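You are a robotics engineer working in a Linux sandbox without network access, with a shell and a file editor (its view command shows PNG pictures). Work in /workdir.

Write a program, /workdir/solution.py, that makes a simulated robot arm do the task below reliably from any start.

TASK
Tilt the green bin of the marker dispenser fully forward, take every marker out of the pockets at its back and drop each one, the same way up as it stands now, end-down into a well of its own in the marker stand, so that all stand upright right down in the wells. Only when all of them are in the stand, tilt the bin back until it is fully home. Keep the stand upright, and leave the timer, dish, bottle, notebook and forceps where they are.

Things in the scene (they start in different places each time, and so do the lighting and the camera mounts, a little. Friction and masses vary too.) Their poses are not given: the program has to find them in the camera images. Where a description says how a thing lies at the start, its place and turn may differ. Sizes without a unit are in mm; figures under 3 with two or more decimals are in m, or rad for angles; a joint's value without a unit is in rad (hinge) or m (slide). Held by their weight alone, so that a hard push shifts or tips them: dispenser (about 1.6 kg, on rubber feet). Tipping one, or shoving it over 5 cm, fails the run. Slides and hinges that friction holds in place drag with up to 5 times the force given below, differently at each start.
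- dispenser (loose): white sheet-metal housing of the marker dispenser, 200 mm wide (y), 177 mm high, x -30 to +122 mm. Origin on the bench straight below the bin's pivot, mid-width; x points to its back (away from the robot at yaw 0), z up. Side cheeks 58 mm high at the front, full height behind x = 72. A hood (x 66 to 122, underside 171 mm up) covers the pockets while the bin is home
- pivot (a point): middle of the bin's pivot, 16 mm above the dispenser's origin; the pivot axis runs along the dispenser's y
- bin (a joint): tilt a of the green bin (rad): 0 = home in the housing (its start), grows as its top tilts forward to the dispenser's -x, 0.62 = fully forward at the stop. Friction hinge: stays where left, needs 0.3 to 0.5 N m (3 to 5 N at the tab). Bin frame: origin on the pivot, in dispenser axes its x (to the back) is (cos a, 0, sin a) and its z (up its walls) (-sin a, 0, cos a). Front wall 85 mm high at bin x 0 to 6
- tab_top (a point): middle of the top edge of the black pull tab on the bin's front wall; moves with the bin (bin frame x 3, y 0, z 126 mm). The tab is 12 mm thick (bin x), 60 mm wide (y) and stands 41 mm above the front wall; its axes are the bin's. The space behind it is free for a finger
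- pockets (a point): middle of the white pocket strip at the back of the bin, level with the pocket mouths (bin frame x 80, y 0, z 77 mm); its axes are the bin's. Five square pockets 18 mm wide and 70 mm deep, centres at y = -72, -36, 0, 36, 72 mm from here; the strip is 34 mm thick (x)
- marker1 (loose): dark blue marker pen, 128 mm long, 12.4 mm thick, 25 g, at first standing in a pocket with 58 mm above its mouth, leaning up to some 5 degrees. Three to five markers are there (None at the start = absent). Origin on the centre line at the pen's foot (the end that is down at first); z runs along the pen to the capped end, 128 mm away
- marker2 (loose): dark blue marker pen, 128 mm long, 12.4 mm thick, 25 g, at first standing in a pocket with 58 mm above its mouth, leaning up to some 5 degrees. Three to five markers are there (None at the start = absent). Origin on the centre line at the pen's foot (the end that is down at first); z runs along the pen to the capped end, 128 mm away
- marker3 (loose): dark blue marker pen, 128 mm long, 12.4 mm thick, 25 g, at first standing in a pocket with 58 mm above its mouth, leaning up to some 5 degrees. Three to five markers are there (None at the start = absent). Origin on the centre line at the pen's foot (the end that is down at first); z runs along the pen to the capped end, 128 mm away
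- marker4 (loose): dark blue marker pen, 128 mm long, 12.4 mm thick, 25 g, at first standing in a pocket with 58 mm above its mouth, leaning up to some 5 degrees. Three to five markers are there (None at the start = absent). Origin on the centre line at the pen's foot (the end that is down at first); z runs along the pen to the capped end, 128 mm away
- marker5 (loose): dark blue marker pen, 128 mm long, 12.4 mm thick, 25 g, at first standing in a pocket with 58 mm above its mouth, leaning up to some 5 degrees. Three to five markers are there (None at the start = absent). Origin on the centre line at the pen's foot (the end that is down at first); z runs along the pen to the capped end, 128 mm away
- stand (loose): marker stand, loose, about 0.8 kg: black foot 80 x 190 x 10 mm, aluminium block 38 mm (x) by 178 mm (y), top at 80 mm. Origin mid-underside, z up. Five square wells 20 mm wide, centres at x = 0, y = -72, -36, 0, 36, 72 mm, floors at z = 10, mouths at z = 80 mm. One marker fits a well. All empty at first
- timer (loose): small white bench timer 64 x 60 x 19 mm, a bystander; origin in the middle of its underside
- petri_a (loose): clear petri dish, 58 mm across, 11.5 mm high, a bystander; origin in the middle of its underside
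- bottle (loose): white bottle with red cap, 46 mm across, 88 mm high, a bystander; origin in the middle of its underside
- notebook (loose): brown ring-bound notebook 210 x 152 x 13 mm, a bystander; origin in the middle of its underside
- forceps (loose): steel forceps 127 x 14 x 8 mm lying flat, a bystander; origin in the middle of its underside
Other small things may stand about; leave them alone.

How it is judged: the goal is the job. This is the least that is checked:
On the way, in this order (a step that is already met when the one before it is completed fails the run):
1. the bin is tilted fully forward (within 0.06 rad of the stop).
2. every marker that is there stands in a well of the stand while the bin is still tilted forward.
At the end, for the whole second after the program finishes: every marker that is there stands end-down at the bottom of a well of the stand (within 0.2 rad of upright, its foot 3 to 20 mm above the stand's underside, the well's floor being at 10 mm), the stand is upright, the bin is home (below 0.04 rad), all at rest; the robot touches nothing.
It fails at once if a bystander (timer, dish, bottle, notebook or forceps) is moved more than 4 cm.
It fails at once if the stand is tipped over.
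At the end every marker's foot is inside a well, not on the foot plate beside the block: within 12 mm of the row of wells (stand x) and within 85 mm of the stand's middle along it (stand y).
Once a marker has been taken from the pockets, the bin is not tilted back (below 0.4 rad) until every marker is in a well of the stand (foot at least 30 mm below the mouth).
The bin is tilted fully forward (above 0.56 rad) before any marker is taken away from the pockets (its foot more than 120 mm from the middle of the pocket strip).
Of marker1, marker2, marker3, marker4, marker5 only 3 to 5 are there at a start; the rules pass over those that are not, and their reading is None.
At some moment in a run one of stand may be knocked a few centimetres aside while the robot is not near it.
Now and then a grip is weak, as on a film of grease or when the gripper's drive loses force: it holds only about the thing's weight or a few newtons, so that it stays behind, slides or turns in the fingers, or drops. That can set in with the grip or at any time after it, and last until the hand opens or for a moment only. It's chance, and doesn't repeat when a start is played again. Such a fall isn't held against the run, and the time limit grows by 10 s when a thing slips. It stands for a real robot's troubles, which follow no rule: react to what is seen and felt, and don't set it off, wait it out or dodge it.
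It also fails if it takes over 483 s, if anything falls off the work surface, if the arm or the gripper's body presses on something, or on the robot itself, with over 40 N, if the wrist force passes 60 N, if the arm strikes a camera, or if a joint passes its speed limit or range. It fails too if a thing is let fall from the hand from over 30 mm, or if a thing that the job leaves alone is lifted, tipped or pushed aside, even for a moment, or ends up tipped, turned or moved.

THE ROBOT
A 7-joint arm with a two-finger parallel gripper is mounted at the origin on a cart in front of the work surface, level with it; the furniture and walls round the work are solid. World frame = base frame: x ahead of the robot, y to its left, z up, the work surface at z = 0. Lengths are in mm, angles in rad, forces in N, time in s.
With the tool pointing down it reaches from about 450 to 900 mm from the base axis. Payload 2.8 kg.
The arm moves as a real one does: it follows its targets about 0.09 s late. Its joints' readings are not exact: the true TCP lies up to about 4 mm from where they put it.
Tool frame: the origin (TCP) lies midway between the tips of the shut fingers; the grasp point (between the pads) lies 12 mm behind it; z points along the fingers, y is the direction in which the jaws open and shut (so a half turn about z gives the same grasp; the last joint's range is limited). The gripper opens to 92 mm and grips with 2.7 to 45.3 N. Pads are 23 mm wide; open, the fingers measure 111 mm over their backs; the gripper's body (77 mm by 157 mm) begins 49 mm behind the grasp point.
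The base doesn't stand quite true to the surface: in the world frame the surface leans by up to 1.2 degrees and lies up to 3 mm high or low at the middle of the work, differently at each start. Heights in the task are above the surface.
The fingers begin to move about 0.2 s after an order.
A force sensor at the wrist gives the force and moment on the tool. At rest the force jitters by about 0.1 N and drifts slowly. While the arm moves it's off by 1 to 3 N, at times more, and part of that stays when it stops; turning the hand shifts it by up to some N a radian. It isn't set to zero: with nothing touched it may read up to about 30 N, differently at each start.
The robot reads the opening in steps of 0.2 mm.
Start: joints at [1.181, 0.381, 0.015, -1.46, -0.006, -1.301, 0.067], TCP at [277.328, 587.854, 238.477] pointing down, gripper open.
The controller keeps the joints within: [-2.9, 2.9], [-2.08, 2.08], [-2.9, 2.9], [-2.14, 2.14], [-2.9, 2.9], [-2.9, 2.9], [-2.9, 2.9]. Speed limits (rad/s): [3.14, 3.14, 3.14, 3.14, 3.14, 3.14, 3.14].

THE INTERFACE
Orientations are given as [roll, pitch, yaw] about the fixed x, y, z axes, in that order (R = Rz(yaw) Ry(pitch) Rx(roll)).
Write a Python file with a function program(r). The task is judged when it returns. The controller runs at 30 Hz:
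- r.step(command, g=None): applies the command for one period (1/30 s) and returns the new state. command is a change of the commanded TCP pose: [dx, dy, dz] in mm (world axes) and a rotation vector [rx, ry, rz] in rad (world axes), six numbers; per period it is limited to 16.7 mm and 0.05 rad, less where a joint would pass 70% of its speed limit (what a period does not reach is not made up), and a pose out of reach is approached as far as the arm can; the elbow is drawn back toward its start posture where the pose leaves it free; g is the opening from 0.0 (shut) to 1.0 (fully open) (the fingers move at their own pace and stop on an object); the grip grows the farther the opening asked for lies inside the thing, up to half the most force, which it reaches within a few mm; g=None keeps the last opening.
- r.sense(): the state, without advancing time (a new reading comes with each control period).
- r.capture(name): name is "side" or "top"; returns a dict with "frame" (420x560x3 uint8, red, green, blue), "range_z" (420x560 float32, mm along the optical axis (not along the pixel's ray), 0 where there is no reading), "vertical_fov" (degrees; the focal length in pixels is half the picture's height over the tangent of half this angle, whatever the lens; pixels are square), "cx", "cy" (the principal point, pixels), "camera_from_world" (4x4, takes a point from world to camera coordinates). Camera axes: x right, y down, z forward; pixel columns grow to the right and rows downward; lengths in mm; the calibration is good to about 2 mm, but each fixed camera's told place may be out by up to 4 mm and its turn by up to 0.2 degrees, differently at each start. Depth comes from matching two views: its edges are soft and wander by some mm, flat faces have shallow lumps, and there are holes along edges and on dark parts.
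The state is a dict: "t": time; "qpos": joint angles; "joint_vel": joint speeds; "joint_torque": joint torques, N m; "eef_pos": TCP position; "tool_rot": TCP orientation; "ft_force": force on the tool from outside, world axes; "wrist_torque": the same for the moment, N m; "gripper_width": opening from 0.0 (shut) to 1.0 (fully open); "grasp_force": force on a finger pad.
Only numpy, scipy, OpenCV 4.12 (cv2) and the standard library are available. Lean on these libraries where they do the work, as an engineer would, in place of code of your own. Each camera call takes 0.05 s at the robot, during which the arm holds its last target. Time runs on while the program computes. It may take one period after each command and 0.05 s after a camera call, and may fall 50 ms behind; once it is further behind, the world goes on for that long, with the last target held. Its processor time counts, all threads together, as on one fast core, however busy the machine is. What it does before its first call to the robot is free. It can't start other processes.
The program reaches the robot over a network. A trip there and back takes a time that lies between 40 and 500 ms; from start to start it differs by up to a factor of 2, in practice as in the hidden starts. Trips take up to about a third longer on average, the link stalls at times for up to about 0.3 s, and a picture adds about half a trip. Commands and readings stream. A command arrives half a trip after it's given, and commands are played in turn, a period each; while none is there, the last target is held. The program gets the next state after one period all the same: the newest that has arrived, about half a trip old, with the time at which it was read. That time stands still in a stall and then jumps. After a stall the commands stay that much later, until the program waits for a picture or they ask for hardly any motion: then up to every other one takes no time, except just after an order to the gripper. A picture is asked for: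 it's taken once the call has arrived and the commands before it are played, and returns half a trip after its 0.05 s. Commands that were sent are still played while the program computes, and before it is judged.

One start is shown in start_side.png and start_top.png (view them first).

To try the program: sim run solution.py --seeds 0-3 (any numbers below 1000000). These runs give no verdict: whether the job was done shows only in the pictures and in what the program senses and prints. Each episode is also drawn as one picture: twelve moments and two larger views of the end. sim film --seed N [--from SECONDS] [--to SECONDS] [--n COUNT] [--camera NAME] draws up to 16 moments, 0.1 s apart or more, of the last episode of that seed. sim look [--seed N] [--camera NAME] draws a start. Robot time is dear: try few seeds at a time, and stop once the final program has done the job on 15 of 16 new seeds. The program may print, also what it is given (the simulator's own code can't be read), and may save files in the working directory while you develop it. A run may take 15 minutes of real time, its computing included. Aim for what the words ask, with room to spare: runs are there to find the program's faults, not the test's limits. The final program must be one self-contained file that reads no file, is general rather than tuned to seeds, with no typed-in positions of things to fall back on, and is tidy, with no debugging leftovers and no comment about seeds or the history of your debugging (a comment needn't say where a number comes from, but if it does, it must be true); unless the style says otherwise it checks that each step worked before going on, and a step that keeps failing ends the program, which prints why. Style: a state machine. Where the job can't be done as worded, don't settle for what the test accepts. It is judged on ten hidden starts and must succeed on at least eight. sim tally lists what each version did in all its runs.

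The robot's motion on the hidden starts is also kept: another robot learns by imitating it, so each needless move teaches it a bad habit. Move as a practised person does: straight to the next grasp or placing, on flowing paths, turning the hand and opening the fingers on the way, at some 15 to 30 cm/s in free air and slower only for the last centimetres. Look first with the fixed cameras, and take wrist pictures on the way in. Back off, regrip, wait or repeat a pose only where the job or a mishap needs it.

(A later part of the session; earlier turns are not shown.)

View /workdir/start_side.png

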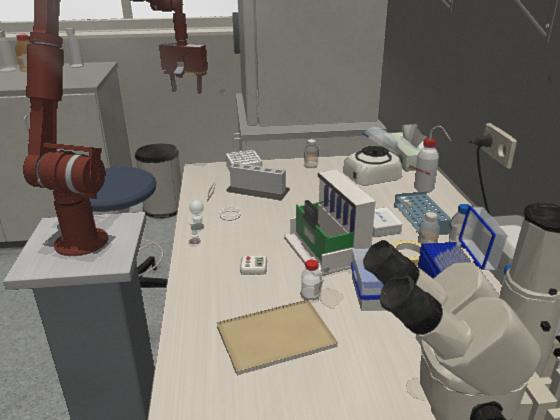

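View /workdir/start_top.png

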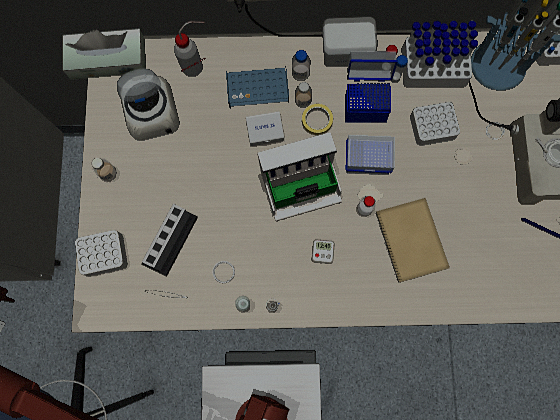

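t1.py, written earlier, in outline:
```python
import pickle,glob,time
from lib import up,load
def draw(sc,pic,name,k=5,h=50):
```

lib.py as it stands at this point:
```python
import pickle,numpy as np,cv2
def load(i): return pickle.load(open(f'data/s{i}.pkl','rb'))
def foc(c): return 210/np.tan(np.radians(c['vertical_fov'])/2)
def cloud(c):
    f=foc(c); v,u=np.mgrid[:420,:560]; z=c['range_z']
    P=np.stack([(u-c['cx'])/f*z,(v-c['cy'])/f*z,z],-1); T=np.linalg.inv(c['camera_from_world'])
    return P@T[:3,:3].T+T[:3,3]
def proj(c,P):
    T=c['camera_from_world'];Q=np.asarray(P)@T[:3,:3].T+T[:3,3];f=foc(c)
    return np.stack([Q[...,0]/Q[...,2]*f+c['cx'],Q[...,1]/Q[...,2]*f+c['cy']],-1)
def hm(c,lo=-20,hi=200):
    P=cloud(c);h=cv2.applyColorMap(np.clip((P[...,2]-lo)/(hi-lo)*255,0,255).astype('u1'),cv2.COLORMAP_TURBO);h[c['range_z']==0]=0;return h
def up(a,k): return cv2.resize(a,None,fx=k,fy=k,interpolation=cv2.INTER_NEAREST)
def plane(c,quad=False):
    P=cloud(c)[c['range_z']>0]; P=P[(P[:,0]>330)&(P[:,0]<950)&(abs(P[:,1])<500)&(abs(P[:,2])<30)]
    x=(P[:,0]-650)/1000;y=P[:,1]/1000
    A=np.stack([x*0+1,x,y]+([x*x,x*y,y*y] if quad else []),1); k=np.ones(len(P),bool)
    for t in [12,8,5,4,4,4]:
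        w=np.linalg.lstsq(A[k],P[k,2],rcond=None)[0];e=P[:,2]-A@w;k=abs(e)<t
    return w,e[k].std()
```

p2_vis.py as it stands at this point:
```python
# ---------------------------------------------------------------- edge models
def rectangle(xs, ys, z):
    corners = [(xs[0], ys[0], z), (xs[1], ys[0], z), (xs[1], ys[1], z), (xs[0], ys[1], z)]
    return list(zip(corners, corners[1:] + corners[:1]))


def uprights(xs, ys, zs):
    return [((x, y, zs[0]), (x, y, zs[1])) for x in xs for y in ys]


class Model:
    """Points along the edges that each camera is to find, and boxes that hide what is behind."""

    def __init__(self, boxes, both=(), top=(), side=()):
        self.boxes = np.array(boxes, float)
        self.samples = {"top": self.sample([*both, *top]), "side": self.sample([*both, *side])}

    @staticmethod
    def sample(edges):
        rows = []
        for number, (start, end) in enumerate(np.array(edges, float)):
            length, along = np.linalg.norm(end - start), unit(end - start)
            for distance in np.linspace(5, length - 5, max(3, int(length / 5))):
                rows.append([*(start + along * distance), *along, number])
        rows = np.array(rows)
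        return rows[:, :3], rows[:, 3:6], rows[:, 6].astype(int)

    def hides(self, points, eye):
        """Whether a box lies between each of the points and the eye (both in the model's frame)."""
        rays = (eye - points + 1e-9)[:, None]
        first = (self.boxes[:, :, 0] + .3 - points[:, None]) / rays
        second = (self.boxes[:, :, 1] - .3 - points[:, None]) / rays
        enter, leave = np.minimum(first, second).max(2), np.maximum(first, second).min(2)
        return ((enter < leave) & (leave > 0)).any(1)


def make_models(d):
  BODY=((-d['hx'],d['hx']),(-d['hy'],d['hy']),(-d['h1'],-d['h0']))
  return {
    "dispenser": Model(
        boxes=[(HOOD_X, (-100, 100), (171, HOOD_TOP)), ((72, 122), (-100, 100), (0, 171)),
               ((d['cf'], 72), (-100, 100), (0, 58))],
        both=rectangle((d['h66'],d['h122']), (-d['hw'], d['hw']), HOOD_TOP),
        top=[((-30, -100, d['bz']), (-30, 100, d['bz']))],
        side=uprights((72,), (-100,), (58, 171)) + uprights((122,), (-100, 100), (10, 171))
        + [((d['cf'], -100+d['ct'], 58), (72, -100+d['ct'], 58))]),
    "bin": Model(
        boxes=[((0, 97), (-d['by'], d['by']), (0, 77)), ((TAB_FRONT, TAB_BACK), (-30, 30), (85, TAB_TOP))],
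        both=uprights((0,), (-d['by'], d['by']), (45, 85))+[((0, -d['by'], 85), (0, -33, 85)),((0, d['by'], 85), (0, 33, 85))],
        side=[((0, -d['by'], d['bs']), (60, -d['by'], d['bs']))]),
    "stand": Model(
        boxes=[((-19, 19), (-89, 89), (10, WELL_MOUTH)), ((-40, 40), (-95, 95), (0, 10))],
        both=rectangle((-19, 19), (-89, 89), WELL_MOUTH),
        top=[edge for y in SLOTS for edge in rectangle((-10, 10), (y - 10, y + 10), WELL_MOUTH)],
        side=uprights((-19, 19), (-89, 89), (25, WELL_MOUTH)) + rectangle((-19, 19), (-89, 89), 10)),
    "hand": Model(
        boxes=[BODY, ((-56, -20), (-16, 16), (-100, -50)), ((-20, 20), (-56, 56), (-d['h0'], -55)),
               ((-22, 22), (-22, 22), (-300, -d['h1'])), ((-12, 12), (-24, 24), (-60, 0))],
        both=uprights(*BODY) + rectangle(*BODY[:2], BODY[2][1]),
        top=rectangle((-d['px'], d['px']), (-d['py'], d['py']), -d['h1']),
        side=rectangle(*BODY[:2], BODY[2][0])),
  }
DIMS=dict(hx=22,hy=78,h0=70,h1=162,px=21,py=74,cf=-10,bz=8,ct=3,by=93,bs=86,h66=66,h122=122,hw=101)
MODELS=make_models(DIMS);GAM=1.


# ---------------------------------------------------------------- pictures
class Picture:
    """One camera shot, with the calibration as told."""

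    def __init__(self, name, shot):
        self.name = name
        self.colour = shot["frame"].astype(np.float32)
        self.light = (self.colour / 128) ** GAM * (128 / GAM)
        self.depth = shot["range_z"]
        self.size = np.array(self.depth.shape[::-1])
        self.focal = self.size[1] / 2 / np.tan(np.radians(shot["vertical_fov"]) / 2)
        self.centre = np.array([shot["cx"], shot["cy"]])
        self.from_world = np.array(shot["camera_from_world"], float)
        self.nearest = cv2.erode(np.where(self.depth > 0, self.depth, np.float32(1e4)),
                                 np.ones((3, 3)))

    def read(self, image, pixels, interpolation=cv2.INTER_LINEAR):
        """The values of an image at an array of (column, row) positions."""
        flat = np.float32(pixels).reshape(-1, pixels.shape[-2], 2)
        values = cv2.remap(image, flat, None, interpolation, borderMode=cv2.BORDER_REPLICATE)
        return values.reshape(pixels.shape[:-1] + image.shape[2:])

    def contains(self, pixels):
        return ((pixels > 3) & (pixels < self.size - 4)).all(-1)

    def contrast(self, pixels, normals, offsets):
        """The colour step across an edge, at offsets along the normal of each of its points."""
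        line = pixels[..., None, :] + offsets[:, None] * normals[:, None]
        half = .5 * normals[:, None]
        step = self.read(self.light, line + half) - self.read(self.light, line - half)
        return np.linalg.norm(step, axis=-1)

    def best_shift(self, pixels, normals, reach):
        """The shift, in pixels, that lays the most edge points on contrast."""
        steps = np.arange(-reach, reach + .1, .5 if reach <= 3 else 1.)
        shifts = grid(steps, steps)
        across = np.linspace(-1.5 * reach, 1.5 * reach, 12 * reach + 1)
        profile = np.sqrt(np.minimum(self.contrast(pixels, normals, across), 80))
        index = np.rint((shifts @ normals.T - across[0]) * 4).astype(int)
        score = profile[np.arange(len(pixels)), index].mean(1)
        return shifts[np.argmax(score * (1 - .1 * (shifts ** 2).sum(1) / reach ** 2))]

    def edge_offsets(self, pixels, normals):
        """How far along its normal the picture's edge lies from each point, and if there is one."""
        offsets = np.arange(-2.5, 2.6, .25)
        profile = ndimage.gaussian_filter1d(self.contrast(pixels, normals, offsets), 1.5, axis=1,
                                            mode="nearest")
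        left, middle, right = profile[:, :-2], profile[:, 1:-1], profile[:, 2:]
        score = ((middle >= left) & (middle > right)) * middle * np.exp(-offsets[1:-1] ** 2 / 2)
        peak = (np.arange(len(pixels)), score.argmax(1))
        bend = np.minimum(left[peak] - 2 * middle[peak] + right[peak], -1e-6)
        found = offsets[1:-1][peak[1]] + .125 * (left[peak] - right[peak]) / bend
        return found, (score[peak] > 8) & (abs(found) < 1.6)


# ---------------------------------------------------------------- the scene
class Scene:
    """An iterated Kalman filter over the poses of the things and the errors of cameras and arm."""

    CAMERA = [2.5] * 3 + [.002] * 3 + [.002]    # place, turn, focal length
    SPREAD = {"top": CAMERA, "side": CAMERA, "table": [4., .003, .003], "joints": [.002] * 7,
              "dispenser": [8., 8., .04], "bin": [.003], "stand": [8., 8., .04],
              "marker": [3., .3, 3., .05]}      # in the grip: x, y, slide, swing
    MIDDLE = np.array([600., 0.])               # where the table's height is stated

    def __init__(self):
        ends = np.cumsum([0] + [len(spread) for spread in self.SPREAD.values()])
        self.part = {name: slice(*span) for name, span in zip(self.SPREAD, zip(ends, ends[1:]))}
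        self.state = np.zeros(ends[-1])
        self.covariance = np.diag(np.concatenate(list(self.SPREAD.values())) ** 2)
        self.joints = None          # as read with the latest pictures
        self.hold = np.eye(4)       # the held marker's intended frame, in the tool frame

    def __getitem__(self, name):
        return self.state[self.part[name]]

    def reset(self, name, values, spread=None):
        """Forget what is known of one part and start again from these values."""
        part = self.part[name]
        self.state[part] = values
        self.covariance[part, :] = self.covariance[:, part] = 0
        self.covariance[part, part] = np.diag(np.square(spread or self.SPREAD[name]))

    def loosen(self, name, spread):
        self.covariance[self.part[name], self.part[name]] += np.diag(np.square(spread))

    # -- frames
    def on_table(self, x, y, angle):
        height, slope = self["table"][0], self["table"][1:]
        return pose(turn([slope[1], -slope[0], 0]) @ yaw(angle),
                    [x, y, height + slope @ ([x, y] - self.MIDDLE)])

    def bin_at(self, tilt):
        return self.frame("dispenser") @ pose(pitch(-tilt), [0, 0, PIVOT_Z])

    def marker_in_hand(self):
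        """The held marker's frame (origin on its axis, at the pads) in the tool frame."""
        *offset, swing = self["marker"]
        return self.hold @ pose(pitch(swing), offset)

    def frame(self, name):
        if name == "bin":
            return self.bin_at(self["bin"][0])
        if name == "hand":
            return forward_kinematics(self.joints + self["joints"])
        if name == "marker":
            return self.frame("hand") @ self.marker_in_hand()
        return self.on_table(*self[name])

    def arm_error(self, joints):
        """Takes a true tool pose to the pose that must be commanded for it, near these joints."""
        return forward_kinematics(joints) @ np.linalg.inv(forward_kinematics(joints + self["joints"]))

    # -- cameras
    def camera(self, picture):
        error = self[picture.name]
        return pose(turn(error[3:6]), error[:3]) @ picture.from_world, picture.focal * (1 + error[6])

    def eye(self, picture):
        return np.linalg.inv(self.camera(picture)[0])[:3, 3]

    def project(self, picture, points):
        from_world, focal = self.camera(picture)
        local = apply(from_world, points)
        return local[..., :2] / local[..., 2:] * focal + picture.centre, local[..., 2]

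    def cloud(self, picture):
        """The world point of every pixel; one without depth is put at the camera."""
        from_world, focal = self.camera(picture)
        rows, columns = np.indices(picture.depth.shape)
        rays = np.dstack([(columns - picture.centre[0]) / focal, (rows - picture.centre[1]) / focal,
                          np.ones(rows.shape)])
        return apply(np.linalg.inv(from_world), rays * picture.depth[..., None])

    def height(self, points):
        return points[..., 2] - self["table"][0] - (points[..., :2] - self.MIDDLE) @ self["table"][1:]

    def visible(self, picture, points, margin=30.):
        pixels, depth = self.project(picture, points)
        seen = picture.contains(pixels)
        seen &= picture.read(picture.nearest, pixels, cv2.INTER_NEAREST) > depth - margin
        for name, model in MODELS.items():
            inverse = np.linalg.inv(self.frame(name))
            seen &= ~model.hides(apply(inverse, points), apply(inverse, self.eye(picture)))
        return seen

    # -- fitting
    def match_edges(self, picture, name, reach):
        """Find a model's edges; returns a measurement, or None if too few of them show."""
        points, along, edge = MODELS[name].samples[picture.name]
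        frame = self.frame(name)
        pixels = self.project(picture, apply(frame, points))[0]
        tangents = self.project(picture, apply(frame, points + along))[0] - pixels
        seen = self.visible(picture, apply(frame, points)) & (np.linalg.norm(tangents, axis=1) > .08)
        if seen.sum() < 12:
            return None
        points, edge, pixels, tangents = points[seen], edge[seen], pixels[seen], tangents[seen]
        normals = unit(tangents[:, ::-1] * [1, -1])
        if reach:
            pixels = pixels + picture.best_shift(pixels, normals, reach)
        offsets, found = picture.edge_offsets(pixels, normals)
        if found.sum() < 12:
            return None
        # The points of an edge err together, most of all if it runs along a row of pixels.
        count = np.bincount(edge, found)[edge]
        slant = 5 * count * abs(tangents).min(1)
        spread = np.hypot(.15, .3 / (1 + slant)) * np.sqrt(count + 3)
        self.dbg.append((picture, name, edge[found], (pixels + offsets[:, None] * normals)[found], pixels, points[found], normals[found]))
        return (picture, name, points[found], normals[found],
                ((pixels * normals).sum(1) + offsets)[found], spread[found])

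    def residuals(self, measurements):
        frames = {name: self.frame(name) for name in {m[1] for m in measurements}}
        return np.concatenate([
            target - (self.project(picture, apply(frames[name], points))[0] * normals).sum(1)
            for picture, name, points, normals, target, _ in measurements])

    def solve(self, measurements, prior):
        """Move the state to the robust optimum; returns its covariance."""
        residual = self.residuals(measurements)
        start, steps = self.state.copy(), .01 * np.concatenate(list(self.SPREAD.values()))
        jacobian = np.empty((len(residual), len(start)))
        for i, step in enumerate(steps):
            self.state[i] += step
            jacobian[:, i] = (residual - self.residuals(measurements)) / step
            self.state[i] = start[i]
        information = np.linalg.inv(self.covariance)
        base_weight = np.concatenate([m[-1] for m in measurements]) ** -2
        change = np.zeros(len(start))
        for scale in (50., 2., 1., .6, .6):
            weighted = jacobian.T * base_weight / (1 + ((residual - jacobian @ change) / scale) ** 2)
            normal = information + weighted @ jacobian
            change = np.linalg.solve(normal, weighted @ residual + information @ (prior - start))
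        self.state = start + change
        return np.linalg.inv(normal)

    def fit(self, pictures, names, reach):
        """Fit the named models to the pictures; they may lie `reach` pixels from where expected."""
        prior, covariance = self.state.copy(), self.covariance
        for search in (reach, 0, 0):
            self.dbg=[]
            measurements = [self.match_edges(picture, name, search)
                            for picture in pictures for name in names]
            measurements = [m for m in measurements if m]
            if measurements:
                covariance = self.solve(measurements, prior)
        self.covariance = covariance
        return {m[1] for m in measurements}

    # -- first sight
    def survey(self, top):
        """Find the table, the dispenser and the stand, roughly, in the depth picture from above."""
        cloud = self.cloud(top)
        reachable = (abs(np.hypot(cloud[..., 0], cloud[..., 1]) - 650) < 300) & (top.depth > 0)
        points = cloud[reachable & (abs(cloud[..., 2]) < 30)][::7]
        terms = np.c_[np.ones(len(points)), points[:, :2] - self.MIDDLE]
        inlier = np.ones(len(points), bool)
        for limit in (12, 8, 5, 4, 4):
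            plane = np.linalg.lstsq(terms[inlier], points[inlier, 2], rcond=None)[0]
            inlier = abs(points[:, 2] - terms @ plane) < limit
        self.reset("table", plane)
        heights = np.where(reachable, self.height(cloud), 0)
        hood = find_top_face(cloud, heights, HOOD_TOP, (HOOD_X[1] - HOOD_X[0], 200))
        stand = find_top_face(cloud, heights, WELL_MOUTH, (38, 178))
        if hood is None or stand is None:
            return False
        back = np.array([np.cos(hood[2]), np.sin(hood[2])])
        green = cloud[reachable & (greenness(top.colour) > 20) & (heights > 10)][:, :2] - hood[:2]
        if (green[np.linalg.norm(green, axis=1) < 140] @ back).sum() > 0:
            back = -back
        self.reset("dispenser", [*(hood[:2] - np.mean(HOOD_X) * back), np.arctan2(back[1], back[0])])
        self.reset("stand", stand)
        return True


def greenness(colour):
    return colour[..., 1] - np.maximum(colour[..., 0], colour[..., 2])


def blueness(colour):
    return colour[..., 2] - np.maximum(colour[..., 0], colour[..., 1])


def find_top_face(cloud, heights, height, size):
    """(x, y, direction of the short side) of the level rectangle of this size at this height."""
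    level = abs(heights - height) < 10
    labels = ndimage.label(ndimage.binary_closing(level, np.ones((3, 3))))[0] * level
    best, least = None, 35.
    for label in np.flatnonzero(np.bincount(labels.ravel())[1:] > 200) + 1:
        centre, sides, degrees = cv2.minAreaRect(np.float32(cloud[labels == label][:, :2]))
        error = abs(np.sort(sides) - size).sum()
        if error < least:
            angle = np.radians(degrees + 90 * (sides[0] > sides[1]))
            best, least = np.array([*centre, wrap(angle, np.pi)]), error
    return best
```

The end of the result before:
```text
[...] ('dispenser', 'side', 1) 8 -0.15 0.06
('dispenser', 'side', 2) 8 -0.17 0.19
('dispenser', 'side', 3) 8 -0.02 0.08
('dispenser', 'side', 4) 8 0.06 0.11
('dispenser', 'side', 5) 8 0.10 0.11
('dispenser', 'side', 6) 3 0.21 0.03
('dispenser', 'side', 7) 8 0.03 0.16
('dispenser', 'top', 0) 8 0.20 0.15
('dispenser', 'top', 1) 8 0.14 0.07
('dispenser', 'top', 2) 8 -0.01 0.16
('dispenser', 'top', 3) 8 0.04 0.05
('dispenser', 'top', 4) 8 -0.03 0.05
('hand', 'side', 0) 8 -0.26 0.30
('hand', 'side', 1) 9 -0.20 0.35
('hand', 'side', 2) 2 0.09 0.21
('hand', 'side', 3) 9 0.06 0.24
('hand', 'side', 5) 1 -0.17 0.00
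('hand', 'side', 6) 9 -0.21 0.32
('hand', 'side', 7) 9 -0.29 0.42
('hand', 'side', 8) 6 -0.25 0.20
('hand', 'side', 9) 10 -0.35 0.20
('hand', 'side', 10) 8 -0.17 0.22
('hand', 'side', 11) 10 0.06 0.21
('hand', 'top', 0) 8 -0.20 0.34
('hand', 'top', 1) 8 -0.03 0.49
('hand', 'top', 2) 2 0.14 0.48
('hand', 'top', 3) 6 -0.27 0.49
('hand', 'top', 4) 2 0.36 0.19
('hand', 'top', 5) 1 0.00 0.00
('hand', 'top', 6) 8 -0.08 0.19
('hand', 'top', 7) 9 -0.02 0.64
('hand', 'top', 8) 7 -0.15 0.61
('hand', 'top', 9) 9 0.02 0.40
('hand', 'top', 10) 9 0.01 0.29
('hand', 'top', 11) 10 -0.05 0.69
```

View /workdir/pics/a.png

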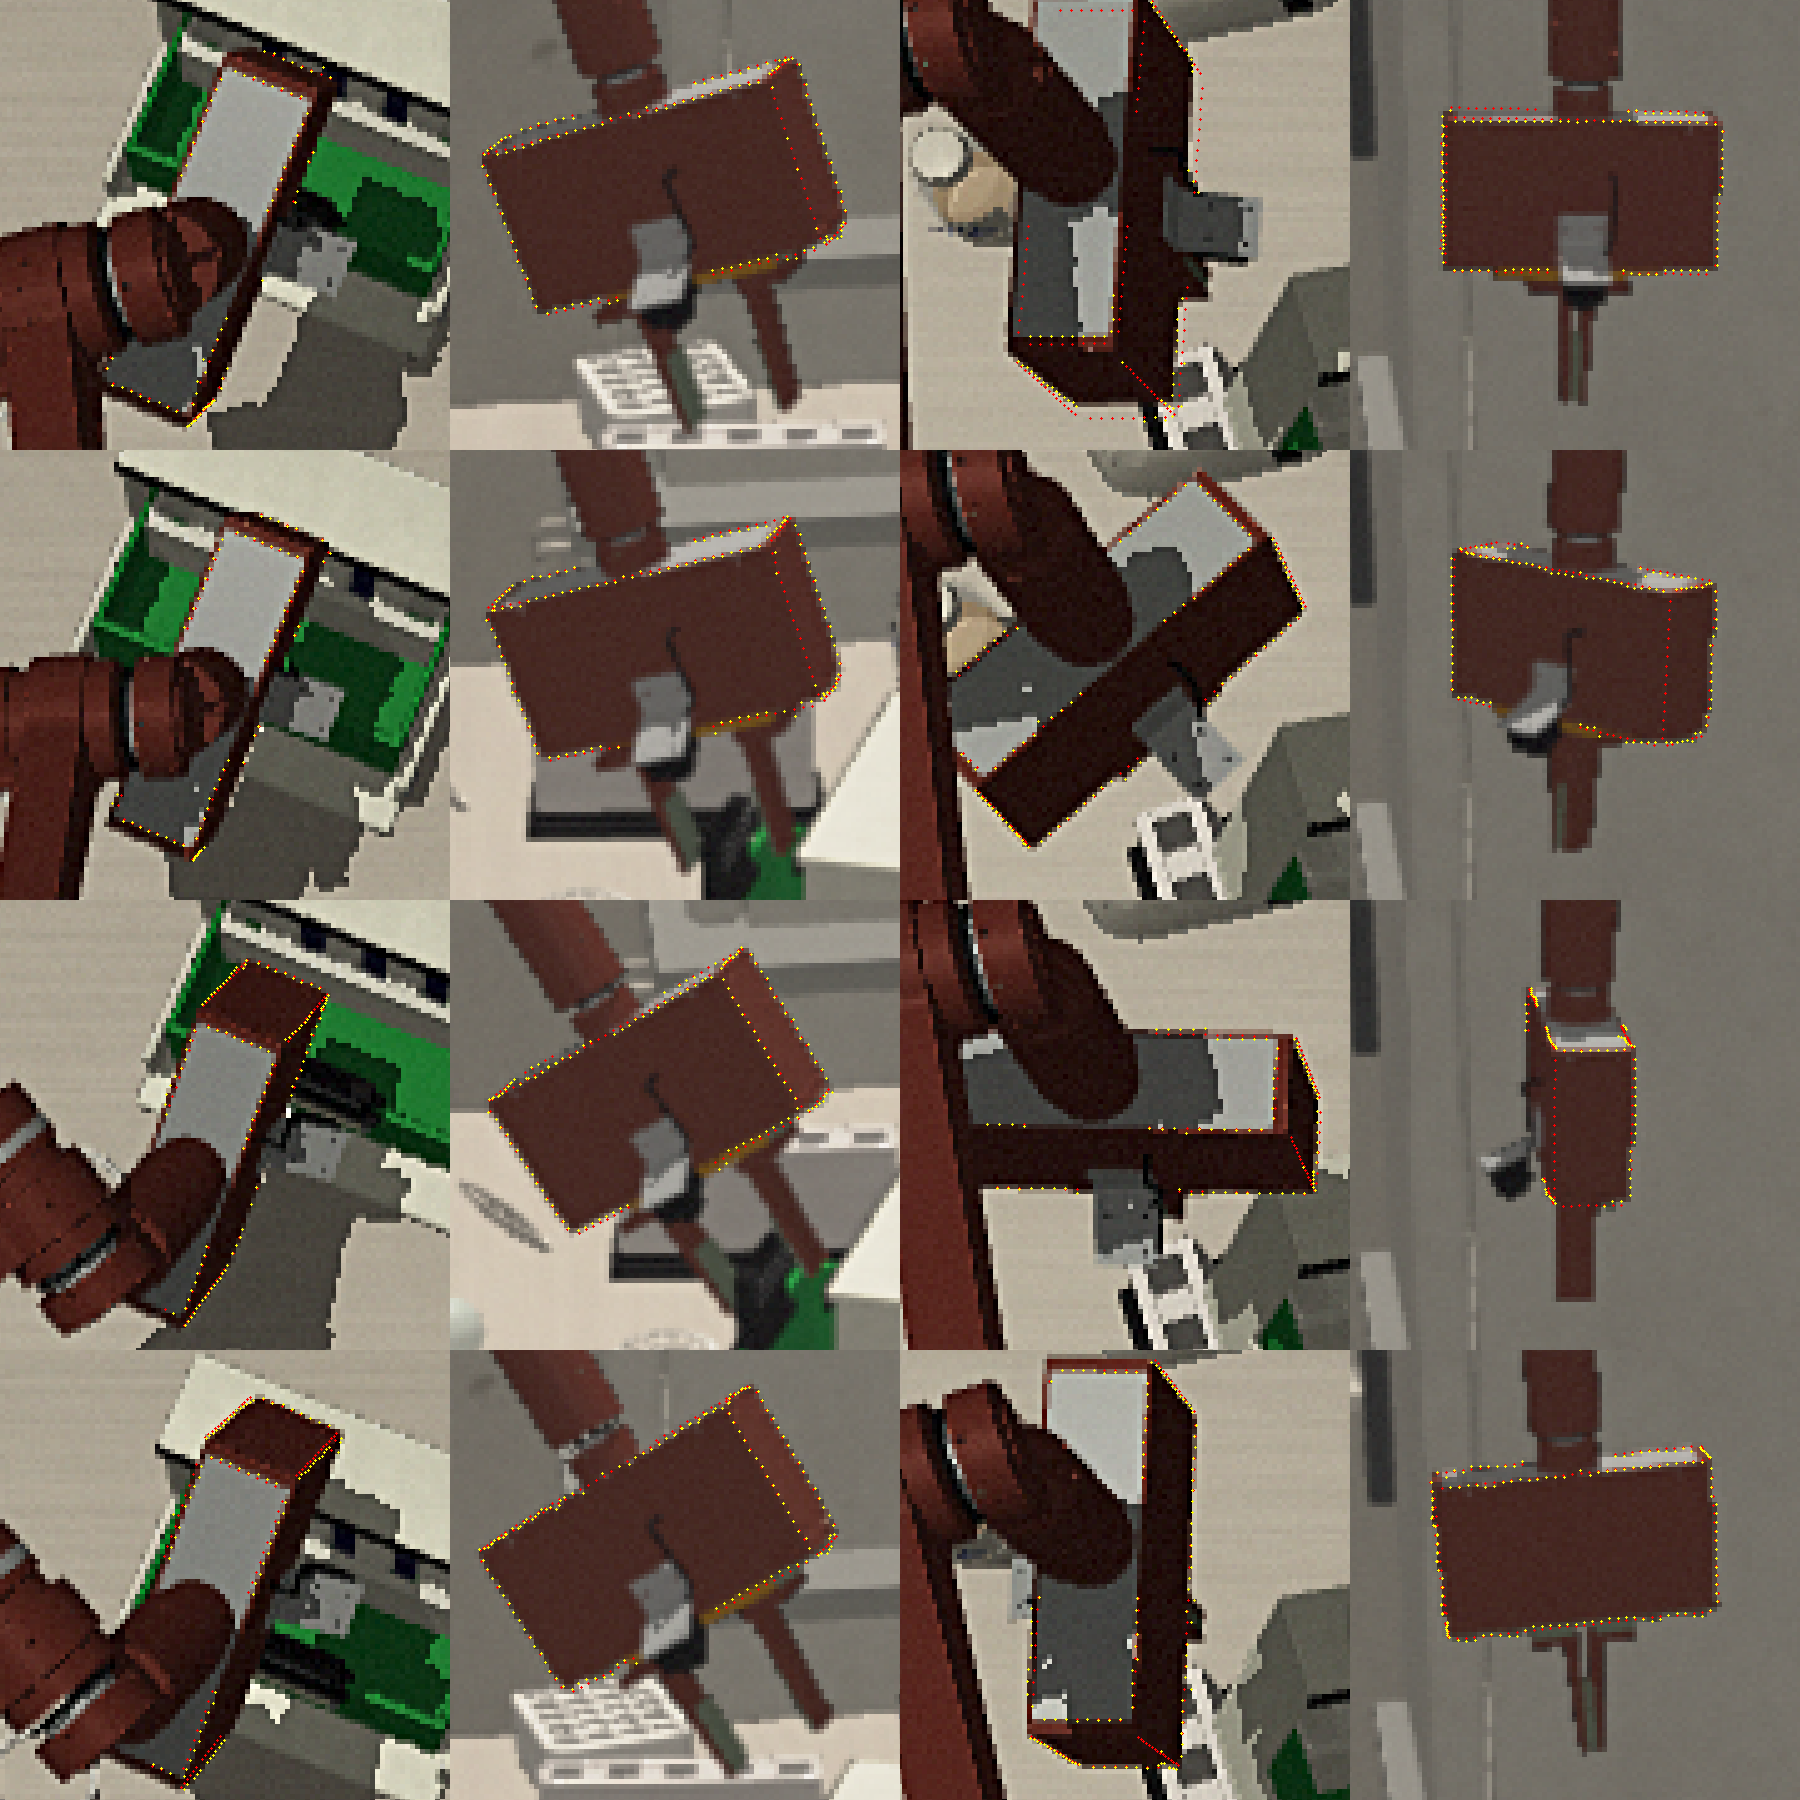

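```bash
cd /workdir; cat > t3.py <<'E'
import t1;from t1 import *
for i in range(8):
    d=load(i);P=[Picture(n,d[n][0]) for n in('top','side')];sc=Scene();sc.joints=d['s']['qpos'];sc.survey(P[0]);sc.fit(P,['dispenser','stand'],5)
    out=[]
    for y in SLOTS:
        pts=grid([76],y+np.arange(-6,6.1,1),np.arange(80,131,3));W=apply(sc.frame('bin'),pts);vis=sc.visible(P[0],W,1e3).reshape(13,-1)
        col=P[0].read(P[0].colour,sc.project(P[0],W)[0]).reshape(13,-1,3);b=(blueness(col)*vis).sum(1)/vis.sum(1);k=b.argmax()
        out.append('%5.1f %2d %2d %s'%(b[k],k-6,vis[k].sum(),np.int32(col[k][vis[k]].mean(0))))
    print(' | '.join(out))
E
python3 t3.py
```

```text
  nan -6  0 [-2147483648 -2147483648 -2147483648] |   nan -6  0 [-2147483648 -2147483648 -2147483648] |   nan -6  0 [-2147483648 -2147483648 -2147483648] |   nan -6  0 [-2147483648 -2147483648 -2147483648] |   nan -6  0 [-2147483648 -2147483648 -2147483648]
  nan -6  0 [-2147483648 -2147483648 -2147483648] |   nan -6  0 [-2147483648 -2147483648 -2147483648] |   nan -6  0 [-2147483648 -2147483648 -2147483648] |   nan -6  0 [-2147483648 -2147483648 -2147483648] |   nan -6  0 [-2147483648 -2147483648 -2147483648]
  nan -6  0 [-2147483648 -2147483648 -2147483648] |   nan -6  0 [-2147483648 -2147483648 -2147483648] |   nan -6  0 [-2147483648 -2147483648 -2147483648] |   nan -6  0 [-2147483648 -2147483648 -2147483648] |   nan -6  0 [-2147483648 -2147483648 -2147483648]
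  nan -6  0 [-2147483648 -2147483648 -2147483648] |   nan -6  0 [-2147483648 -2147483648 -2147483648] |   nan -6  0 [-2147483648 -2147483648 -2147483648] |   nan -6  0 [-2147483648 -2147483648 -2147483648] |   nan -6  0 [-2147483648 -2147483648 -2147483648]
  nan -6  0 [-2147483648 -2147483648 -2147483648] |   nan -6  0 [-2147483648 -2147483648 -2147483648] |   nan -6  0 [-2147483648 -2147483648 -2147483648] |   nan -6  0 [-2147483648 -2147483648 -2147483648] |   nan -6  0 [-2147483648 -2147483648 -2147483648]
  nan -6  0 [-2147483648 -2147483648 -2147483648] |   nan -6  0 [-2147483648 -2147483648 -2147483648] |   nan -6  0 [-2147483648 -2147483648 -2147483648] |   nan -6  0 [-2147483648 -2147483648 -2147483648] |   nan -6  0 [-2147483648 -2147483648 -2147483648]
  nan -6  0 [-2147483648 -2147483648 -2147483648] |   nan -6  0 [-2147483648 -2147483648 -2147483648] |   nan -6  0 [-2147483648 -2147483648 -2147483648] |   nan -6  0 [-2147483648 -2147483648 -2147483648] |   nan -6  0 [-2147483648 -2147483648 -2147483648]
  nan -6  0 [-2147483648 -2147483648 -2147483648] |   nan -6  0 [-2147483648 -2147483648 -2147483648] |   nan -6  0 [-2147483648 -2147483648 -2147483648] |   nan -6  0 [-2147483648 -2147483648 -2147483648] |   nan -6  0 [-2147483648 -2147483648 -2147483648]
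/workdir/t3.py:7: RuntimeWarning: invalid value encountered in divide
  col=P[0].read(P[0].colour,sc.project(P[0],W)[0]).reshape(13,-1,3);b=(blueness(col)*vis).sum(1)/vis.sum(1);k=b.argmax()
/workdir/t3.py:8: RuntimeWarning: Mean of empty slice.
  out.append('%5.1f %2d %2d %s'%(b[k],k-6,vis[k].sum(),np.int32(col[k][vis[k]].mean(0))))
numpy/_core/_methods.py:136: RuntimeWarning: invalid value encountered in divide
  ret = um.true_divide(
/workdir/t3.py:8: RuntimeWarning: invalid value encountered in cast
  out.append('%5.1f %2d %2d %s'%(b[k],k-6,vis[k].sum(),np.int32(col[k][vis[k]].mean(0))))
```

```bash
cd /workdir; python3 - <<'E'
s=open('p2_vis.py').read()
a=s.index("def make_models(d):");b=s.index("# ---------------------------------------------------------------- pictures")
s=s[:a]+'''# Sizes that the task doesn't state were measured in the cameras' pictures.
HAND_BODY = ((-21.4, 21.4), (-78.2, 78.2), (-162., -79.5))
MODELS = {
    "dispenser": Model(
        boxes=[((68, 122), (-100, 100), (171, HOOD_TOP)), ((116, 122), (-100, 100), (0, 171)),
               ((-30, 122), (-100, 100), (0, 10)),
               *[box for ys in ((-100, -94), (94, 100))
                 for box in (((72, 122), ys, (0, 171)), ((-10, 72), ys, (0, 58)))]],
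        both=rectangle((68.2, 121.2), (-99.5, 99.5), HOOD_TOP),
        top=[((-30, -100, 13), (-30, 100, 13))],
        side=uprights((72,), (-100,), (58, 171)) + uprights((122,), (-100, 100), (10, 171))),
    "bin": Model(
        boxes=[((0, 97), (-92.5, 92.5), (0, POCKET_MOUTH)),
               ((TAB_FRONT, TAB_BACK), (-30, 30), (85, TAB_TOP))],
        both=[((0, -92.5, 85), (0, -33, 85)), ((0, 33, 85), (0, 92.5, 85))],
        side=uprights((0,), (-92.5,), (40, 85)) + [((0, -92.5, 81.4), (95, -92.5, 81.4))]),
    "stand": Model(
        boxes=[((-19, 19), (-89, 89), (10, WELL_MOUTH)), ((-40, 40), (-95, 95), (0, 10))],
        both=rectangle((-19, 19), (-89, 89), WELL_MOUTH),
        top=[edge for y in SLOTS for edge in rectangle((-10, 10), (y - 10, y + 10), WELL_MOUTH)],
        side=uprights((-19, 19), (-89, 89), (25, WELL_MOUTH)) + rectangle((-19, 19), (-89, 89), 10)),
    "hand": Model(
        boxes=[HAND_BODY, ((-56, -20), (-18, 18), (-105, -58)), ((-20, 20), (-56, 56), (-79, -61)),
               ((-22, 22), (-22, 22), (-300, -162)), ((-12, 12), (-17, 17), (-61, 0))],
        both=uprights(*HAND_BODY) + rectangle(*HAND_BODY[:2], HAND_BODY[2][1]),
        top=rectangle((-20, 20), (-72, 72), HAND_BODY[2][0]),
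        side=rectangle(*HAND_BODY[:2], HAND_BODY[2][0])),
}


def marker_outline(eye, span):
    """The outline of a marker that spans these z, seen from this place in its own frame."""
    across = unit(np.cross(eye, UP)) * MARKER_WIDTH / 2
    return Model.sample([(side + UP * span[0], side + UP * span[1]) for side in (across, -across)])


'''+s[b:]
s=s.replace("\n        self.light = (self.colour / 128) ** GAM * (128 / GAM)","").replace("self.light","self.colour")
s=s.replace('''    def __init__(self, name, shot):
        self.name = name
''','''    def __init__(self, name, shot, joints):
        self.name, self.joints = name, joints
''').replace("One camera shot, with the calibration as told.","One camera shot, with the calibration as told and the arm's joints as read at the time.")
s=s.replace("        self.joints = None          # as read with the latest pictures\n","")
s=s.replace('''    def frame(self, name):
''','''    def frame(self, name, picture=None):
        """A thing's pose; for the hand and the marker in it, at the time of a picture."""
''').replace('forward_kinematics(self.joints + self["joints"])','forward_kinematics(picture.joints + self["joints"])').replace('self.frame("hand") @','self.frame("hand", picture) @')
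s=s.replace("inverse = np.linalg.inv(self.frame(name))","inverse = np.linalg.inv(self.frame(name, picture))")
s=s.replace('''        points, along, edge = MODELS[name].samples[picture.name]
        frame = self.frame(name)
''','''        frame = self.frame(name, picture)
        if name == "marker":
            eye = apply(np.linalg.inv(frame), self.eye(picture))
            points, along, edge = marker_outline(eye, (-GRIP_HEIGHT, MARKER_LENGTH - GRIP_HEIGHT))
        else:
            points, along, edge = MODELS[name].samples[picture.name]
''').replace("        if reach:\n","        if reach and name != \"marker\":\n")
s=s.replace('''        frames = {name: self.frame(name) for name in {m[1] for m in measurements}}
''','').replace('''            target - (self.project(picture, apply(frames[name], points))[0] * normals).sum(1)
''','''            target - (self.project(picture, apply(self.frame(name, picture), points))[0]
                      * normals).sum(1)
''')
s=s.replace('''    # -- first sight''','''    def blue_at(self, picture, points, margin=30.):
        """Whether each point shows the markers' colour, and whether it can be seen at all."""
        flat = points.reshape(-1, 3)
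        colour = picture.read(picture.colour, self.project(picture, flat)[0])
        return (marker_coloured(colour).reshape(points.shape[:-1]),
                self.visible(picture, flat, margin).reshape(points.shape[:-1]))

    def row_of_markers(self, picture, name, xs, zs):
        """For each pocket or well: True if a marker stands in it, False if not, None if hidden."""
        leans = grid(xs, np.arange(-6, 7, 2))
        points = np.array([[[(x, slot + y, z) for z in zs] for x, y in leans] for slot in SLOTS])
        blue, seen = self.blue_at(picture, apply(self.frame(name), points), 45.)
        share = (blue & seen).sum(2) / np.maximum(seen.sum(2), 4)
        return [True if s.max() > .6 else False if v.mean() > .4 and s.max() < .4 else None
                for s, v in zip(share, seen)]

    def find_held_marker(self, pictures):
        """Search for how the marker sits in the fingers; returns how well the best guess fits."""
        guesses = grid(np.arange(-8, 9, 2), np.arange(-24, 25, 2), np.arange(-.6, .61, .03))
        return 1

    # -- first sight''')
s=s.replace('''def find_top_face''','''def marker_coloured(colour):
    return (blueness(colour) > 6 + .15 * colour[..., 1]) & (colour[..., 1] < 70) & (colour[..., 2] < 110)


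def find_top_face''')
open('p2_vis.py','w').write(s)
s=open('p1_geo.py').read()
s=s.replace("12.4\n","12.4\nGRIP_HEIGHT = 103.    # where a marker is held, from its foot\n")
open('p1_geo.py','w').write(s)
E
cat > p3_arm.py <<'E'
# ---------------------------------------------------------------- motion
FREE, NEAR, CREEP = 270., 90., 18.    # speeds, mm/s
TURN_SPEED = 1.1                      # rad/s
FINGER_DELAY = .2


class Arm:
    """Streams smooth paths to the robot and keeps track of the pose it has commanded."""

    BLEND = np.hanning(14)[1:-1] / np.hanning(14).sum()

    def __init__(self, robot):
        self.robot = robot
        self.state = robot.sense()
        self.target = self.read_pose()
        self.opening = FULL_OPENING

    def read_pose(self):
        return pose(Rotation.from_euler("xyz", self.state["tool_rot"]).as_matrix(),
                    self.state["eef_pos"])

    @property
    def width(self):
        return self.state["gripper_width"] * FULL_OPENING

    def step(self, target):
        spin = Rotation.from_matrix(target[:3, :3] @ self.target[:3, :3].T).as_rotvec()
        self.state = self.robot.step(np.r_[target[:3, 3] - self.target[:3, 3], spin],
                                     self.opening / FULL_OPENING)
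        self.target = target

    def hold(self, seconds):
        for _ in range(round(seconds * RATE)):
            self.step(self.target)

    def picture(self, name):
        shot = self.robot.capture(name)
        self.state = self.robot.sense()
        return Picture(name, shot, np.array(self.state["qpos"]))

    def follow(self, waypoints, tip=np.eye(4), guard=None):
        """Flow through (tool pose, speed) waypoints; the frame `tip` on the tool moves in straight
        lines with rounded corners. Stops and returns False as soon as guard() is true."""
        poses = np.array([self.target @ tip] + [tool @ tip for tool, _ in waypoints])
        places, turns = poses[:, :3, 3], Rotation.from_matrix(poses[:, :3, :3])
        durations = np.maximum(
            np.linalg.norm(np.diff(places, axis=0), axis=1) / [speed for _, speed in waypoints],
            (turns[1:] * turns[:-1].inv()).magnitude() / TURN_SPEED)
        times = np.r_[0, np.cumsum(durations + 1e-4)]
        lead = len(self.BLEND) - 1
        ticks = np.clip(np.arange(1 - lead, np.ceil(times[-1] * RATE) + lead + 1) / RATE, 0, times[-1])
        path = np.c_[np.transpose([np.interp(ticks, times, column) for column in places.T]),
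                     Slerp(times, turns)(ticks).as_matrix().reshape(-1, 9)]
        path = np.transpose([np.convolve(column, self.BLEND, "valid") for column in path.T])
        to_tool = np.linalg.inv(tip)
        for row in path:
            left, _, right = np.linalg.svd(row[3:].reshape(3, 3))
            self.step(pose(left @ right, row[:3]) @ to_tool)
            if guard and guard():
                return False
        return True


E
cat > p4_job.py <<'E'
class Job:
    def __init__(self, robot):
        self.arm = Arm(robot); self.scene = Scene()
    def look(self, names, which=("side","top")):
        self.arm.hold(.15)
        P=[self.arm.picture(n) for n in which]
        self.scene.loosen("dispenser",[.5,.5,.003]); self.scene.loosen("stand",[.5,.5,.003])
        self.scene.fit(P,names,5)
        sc=self.scene;a=self.arm
        print(round(a.state['t'],1),'drift',(a.read_pose()-a.target)[:3,3].round(2),'err',(sc.frame('hand',P[-1])-a.read_pose())[:3,3].round(1),'D',sc['dispenser'].round(2),'S',sc['stand'].round(2),'bin',sc['bin'].round(3),'M',sc['marker'].round(2),a.width,a.state['grasp_force'])
        self.joints=P[-1].joints
        return P
    def go(self, wps, **k):
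        E=self.scene.arm_error(self.joints)
        return self.arm.follow([(E@t,v) for t,v in wps],**k)
    def hand(self,p,lean):
        return pose(self.scene.frame("dispenser")[:3,:3]@pitch(lean)@DOWN,p)
    def run(self):
        arm,sc=self.arm,self.scene
        P=[arm.picture(n) for n in("side","top")];sc.survey(P[1]);sc.fit(P,["dispenser","stand"],5);self.joints=P[1].joints
        pockets=sc.row_of_markers(P[1],"bin",[75],np.arange(80,125,3));print(pockets)
        arm.opening=26.5
        def hook(a,gap=0,z=110):
            return self.hand(apply(sc.bin_at(a),[TAB_BACK+gap,0,z]),0)@pose(position=[11.5,0,0])
        self.go([(hook(0,8,180),FREE)])
        self.look(["dispenser","stand","hand"])
        self.go([(hook(0,8),150),(hook(0),NEAR)]+[(hook(a),NEAR) for a in np.linspace(.05,.57,8)]+[(hook(.62),CREEP)])
        sc.reset("bin",[.61],[.04]);self.look(["dispenser","bin","hand"]);binq=self.joints
        first=True
        for k,i in enumerate([i for i in range(5) if pockets[i]]):
            M=sc.frame("bin")@pose(pitch(-.04),[76,SLOTS[i],POCKET_FLOOR+GRIP_HEIGHT])
            G=self.hand(M[:3,3],0)@pose(position=[0,0,PAD_DEPTH]);sc.hold=np.linalg.inv(G)@M;sc.reset("marker",[0,0,0,0])
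            up=lambda T,h:pose(position=[0,0,h])@T
            self.joints=binq
            self.go([(up(arm.target,80 if first else 95),150),(up(G,62),FREE),(up(G,35),150),(G,NEAR)]);first=False
            arm.opening=12.4-[1,2,3,4,6][k];arm.hold(.5);self.look(["dispenser","bin","hand","stand"])
            out=pose(position=sc.frame("bin")[:3,2]*85)@G
            def at(z):
                S=sc.frame("stand");T=S@pose(yaw(sc['dispenser'][2]-sc['stand'][2]),[0,SLOTS[::-1 if S[:3,1]@M[:3,0]<0 else 1][k],z+GRIP_HEIGHT])
                return T@np.linalg.inv(sc.marker_in_hand())
            tip=sc.hold@pose(position=[0,0,-GRIP_HEIGHT])
            self.go([(out,150),(up(out,55),FREE),(at(190),FREE)],tip=tip)
            self.look(["dispenser","stand","hand","marker"])
            self.go([(at(160),NEAR),(at(86),200),(at(68),CREEP),(at(14),NEAR)],tip=tip,guard=lambda f=arm.state['ft_force'][2]:arm.state['ft_force'][2]>f+6)
            arm.opening=26.5;arm.hold(.5);self.look(["stand","hand"])
        self.joints=binq
        def push(a,gap=0,lean=.2):
            return self.hand(apply(sc.bin_at(a),[TAB_FRONT,0,TAB_TOP]),lean)@pose(position=[-11.5-gap,0,18])
        self.go([(up(arm.target,95),150),(up(push(.62,10),95),FREE),(push(.62,10),150)]);self.look(["dispenser","bin","hand","stand"])
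        self.go([(push(a,0,.2*a/.62),NEAR) for a in np.linspace(.62,.05,8)]+[(push(0,0,0),CREEP),(push(0,15,0),NEAR),(up(push(0,15,0),70),150)])
        sc.reset("bin",[0],[.04]);self.look(["dispenser","bin","hand"])

def program(r):
    Job(r).run()
E
cat > dev_tail.py <<'E'


_program = program
def program(r):
    import pickle, os
    rec={'pics':[],'log':[]}
    class W:
        def sense(s): return r.sense()
        def step(s,c,g=None):
            x=r.step(c,g);rec['log'].append((dict(x),np.array(c),g));return x
        def capture(s,n):
            c=r.capture(n);rec['pics'].append((n,c,dict(r.sense()),len(rec['log'])));return c
    try: _program(W())
    finally:
        nm='data/r%d.pkl'%os.getpid();pickle.dump(rec,open(nm,'wb'));print('saved',nm)
E
cat > mk.sh <<'E'
cat p1_geo.py p2_vis.py p3_arm.py p4_job.py > full.py; grep -v 'self.dbg' full.py > solution.py; cat solution.py dev_tail.py > dev.py
E
sh mk.sh; cat > t3.py <<'E'
from full import *
from lib import load
for i in range(8):
    d=load(i);P=[Picture(n,d[n][0],d['s']['qpos']) for n in('top','side')];sc=Scene();sc.survey(P[0]);sc.fit(P,['dispenser','stand'],5)
    out=[]
    for y in SLOTS:
        pts=grid([75],y+np.arange(-6,6.1,1),np.arange(80,125,3));W=apply(sc.frame('bin'),pts);vis=sc.visible(P[0],W,1e3).reshape(13,-1)
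        col=P[0].read(P[0].colour,sc.project(P[0],W)[0]).reshape(13,-1,3);b=(blueness(col)*vis).sum(1)/vis.sum(1);k=b.argmax()
        out.append('%5.1f %2d %2d %s'%(b[k],k-6,vis[k].sum(),np.int32(col[k][vis[k]].mean(0))))
    print(' | '.join(out),sc.row_of_markers(P[0],"bin",[75],np.arange(80,125,3)))
E
python3 t3.py
```

```text
 -5.9 -3 15 [53 52 47] |  11.6  1 15 [ 0  0 12] |  11.4 -5 15 [ 3  4 16] |   9.8 -5 15 [ 0  1 11] |  -5.3  2 15 [51 51 47] [False, True, True, True, False]
  9.7 -1 15 [ 4  6 15] |  10.3 -4 15 [ 1  1 11] | -11.0 -6 15 [52 52 41] |  10.6 -5 15 [ 2  2 14] |  10.7  1 15 [ 3  3 14] [True, True, False, True, True]
  7.3  1 15 [ 2  2 10] |  -5.4  2 15 [42 41 37] |  -5.7  6 15 [40 38 35] |   8.0  2 15 [ 2  1 10] |   9.5  0 15 [ 1  1 11] [True, False, False, True, True]
  9.9 -2 15 [ 2  2 12] |  -5.5  4 15 [47 46 42] |  10.2 -1 15 [ 2  2 12] |   9.5 -5 15 [ 0  2 12] |  10.0 -6 15 [ 3  3 14] [True, False, True, True, True]
  8.8 -2 15 [ 0  1 10] |  12.8 -6 15 [ 3  3 16] |  10.6  1 15 [ 3  3 14] |   8.1 -6 15 [0 0 8] |  -5.9 -3 15 [40 38 34] [True, True, True, True, False]
  4.6  1 15 [1 0 6] |   4.1 -1 15 [2 1 7] |   4.0 -6 15 [2 0 6] |   5.9 -6 15 [0 1 7] |   4.9 -4 15 [3 1 8] [False, False, False, None, False]
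  4.3 -2 15 [24 24 29] |  -3.0  6 15 [52 52 49] |   4.2  4 15 [25 25 30] |  -3.6  6 15 [51 51 48] |   3.3  5 15 [27 28 31] [False, False, False, False, False]
  4.9 -1 15 [0 0 5] |  -3.5  0 15 [33 32 30] |   5.0 -3 15 [3 2 8] |  -3.1 -1 15 [31 31 28] |   4.5  1 15 [2 1 6] [True, False, False, False, False]
```

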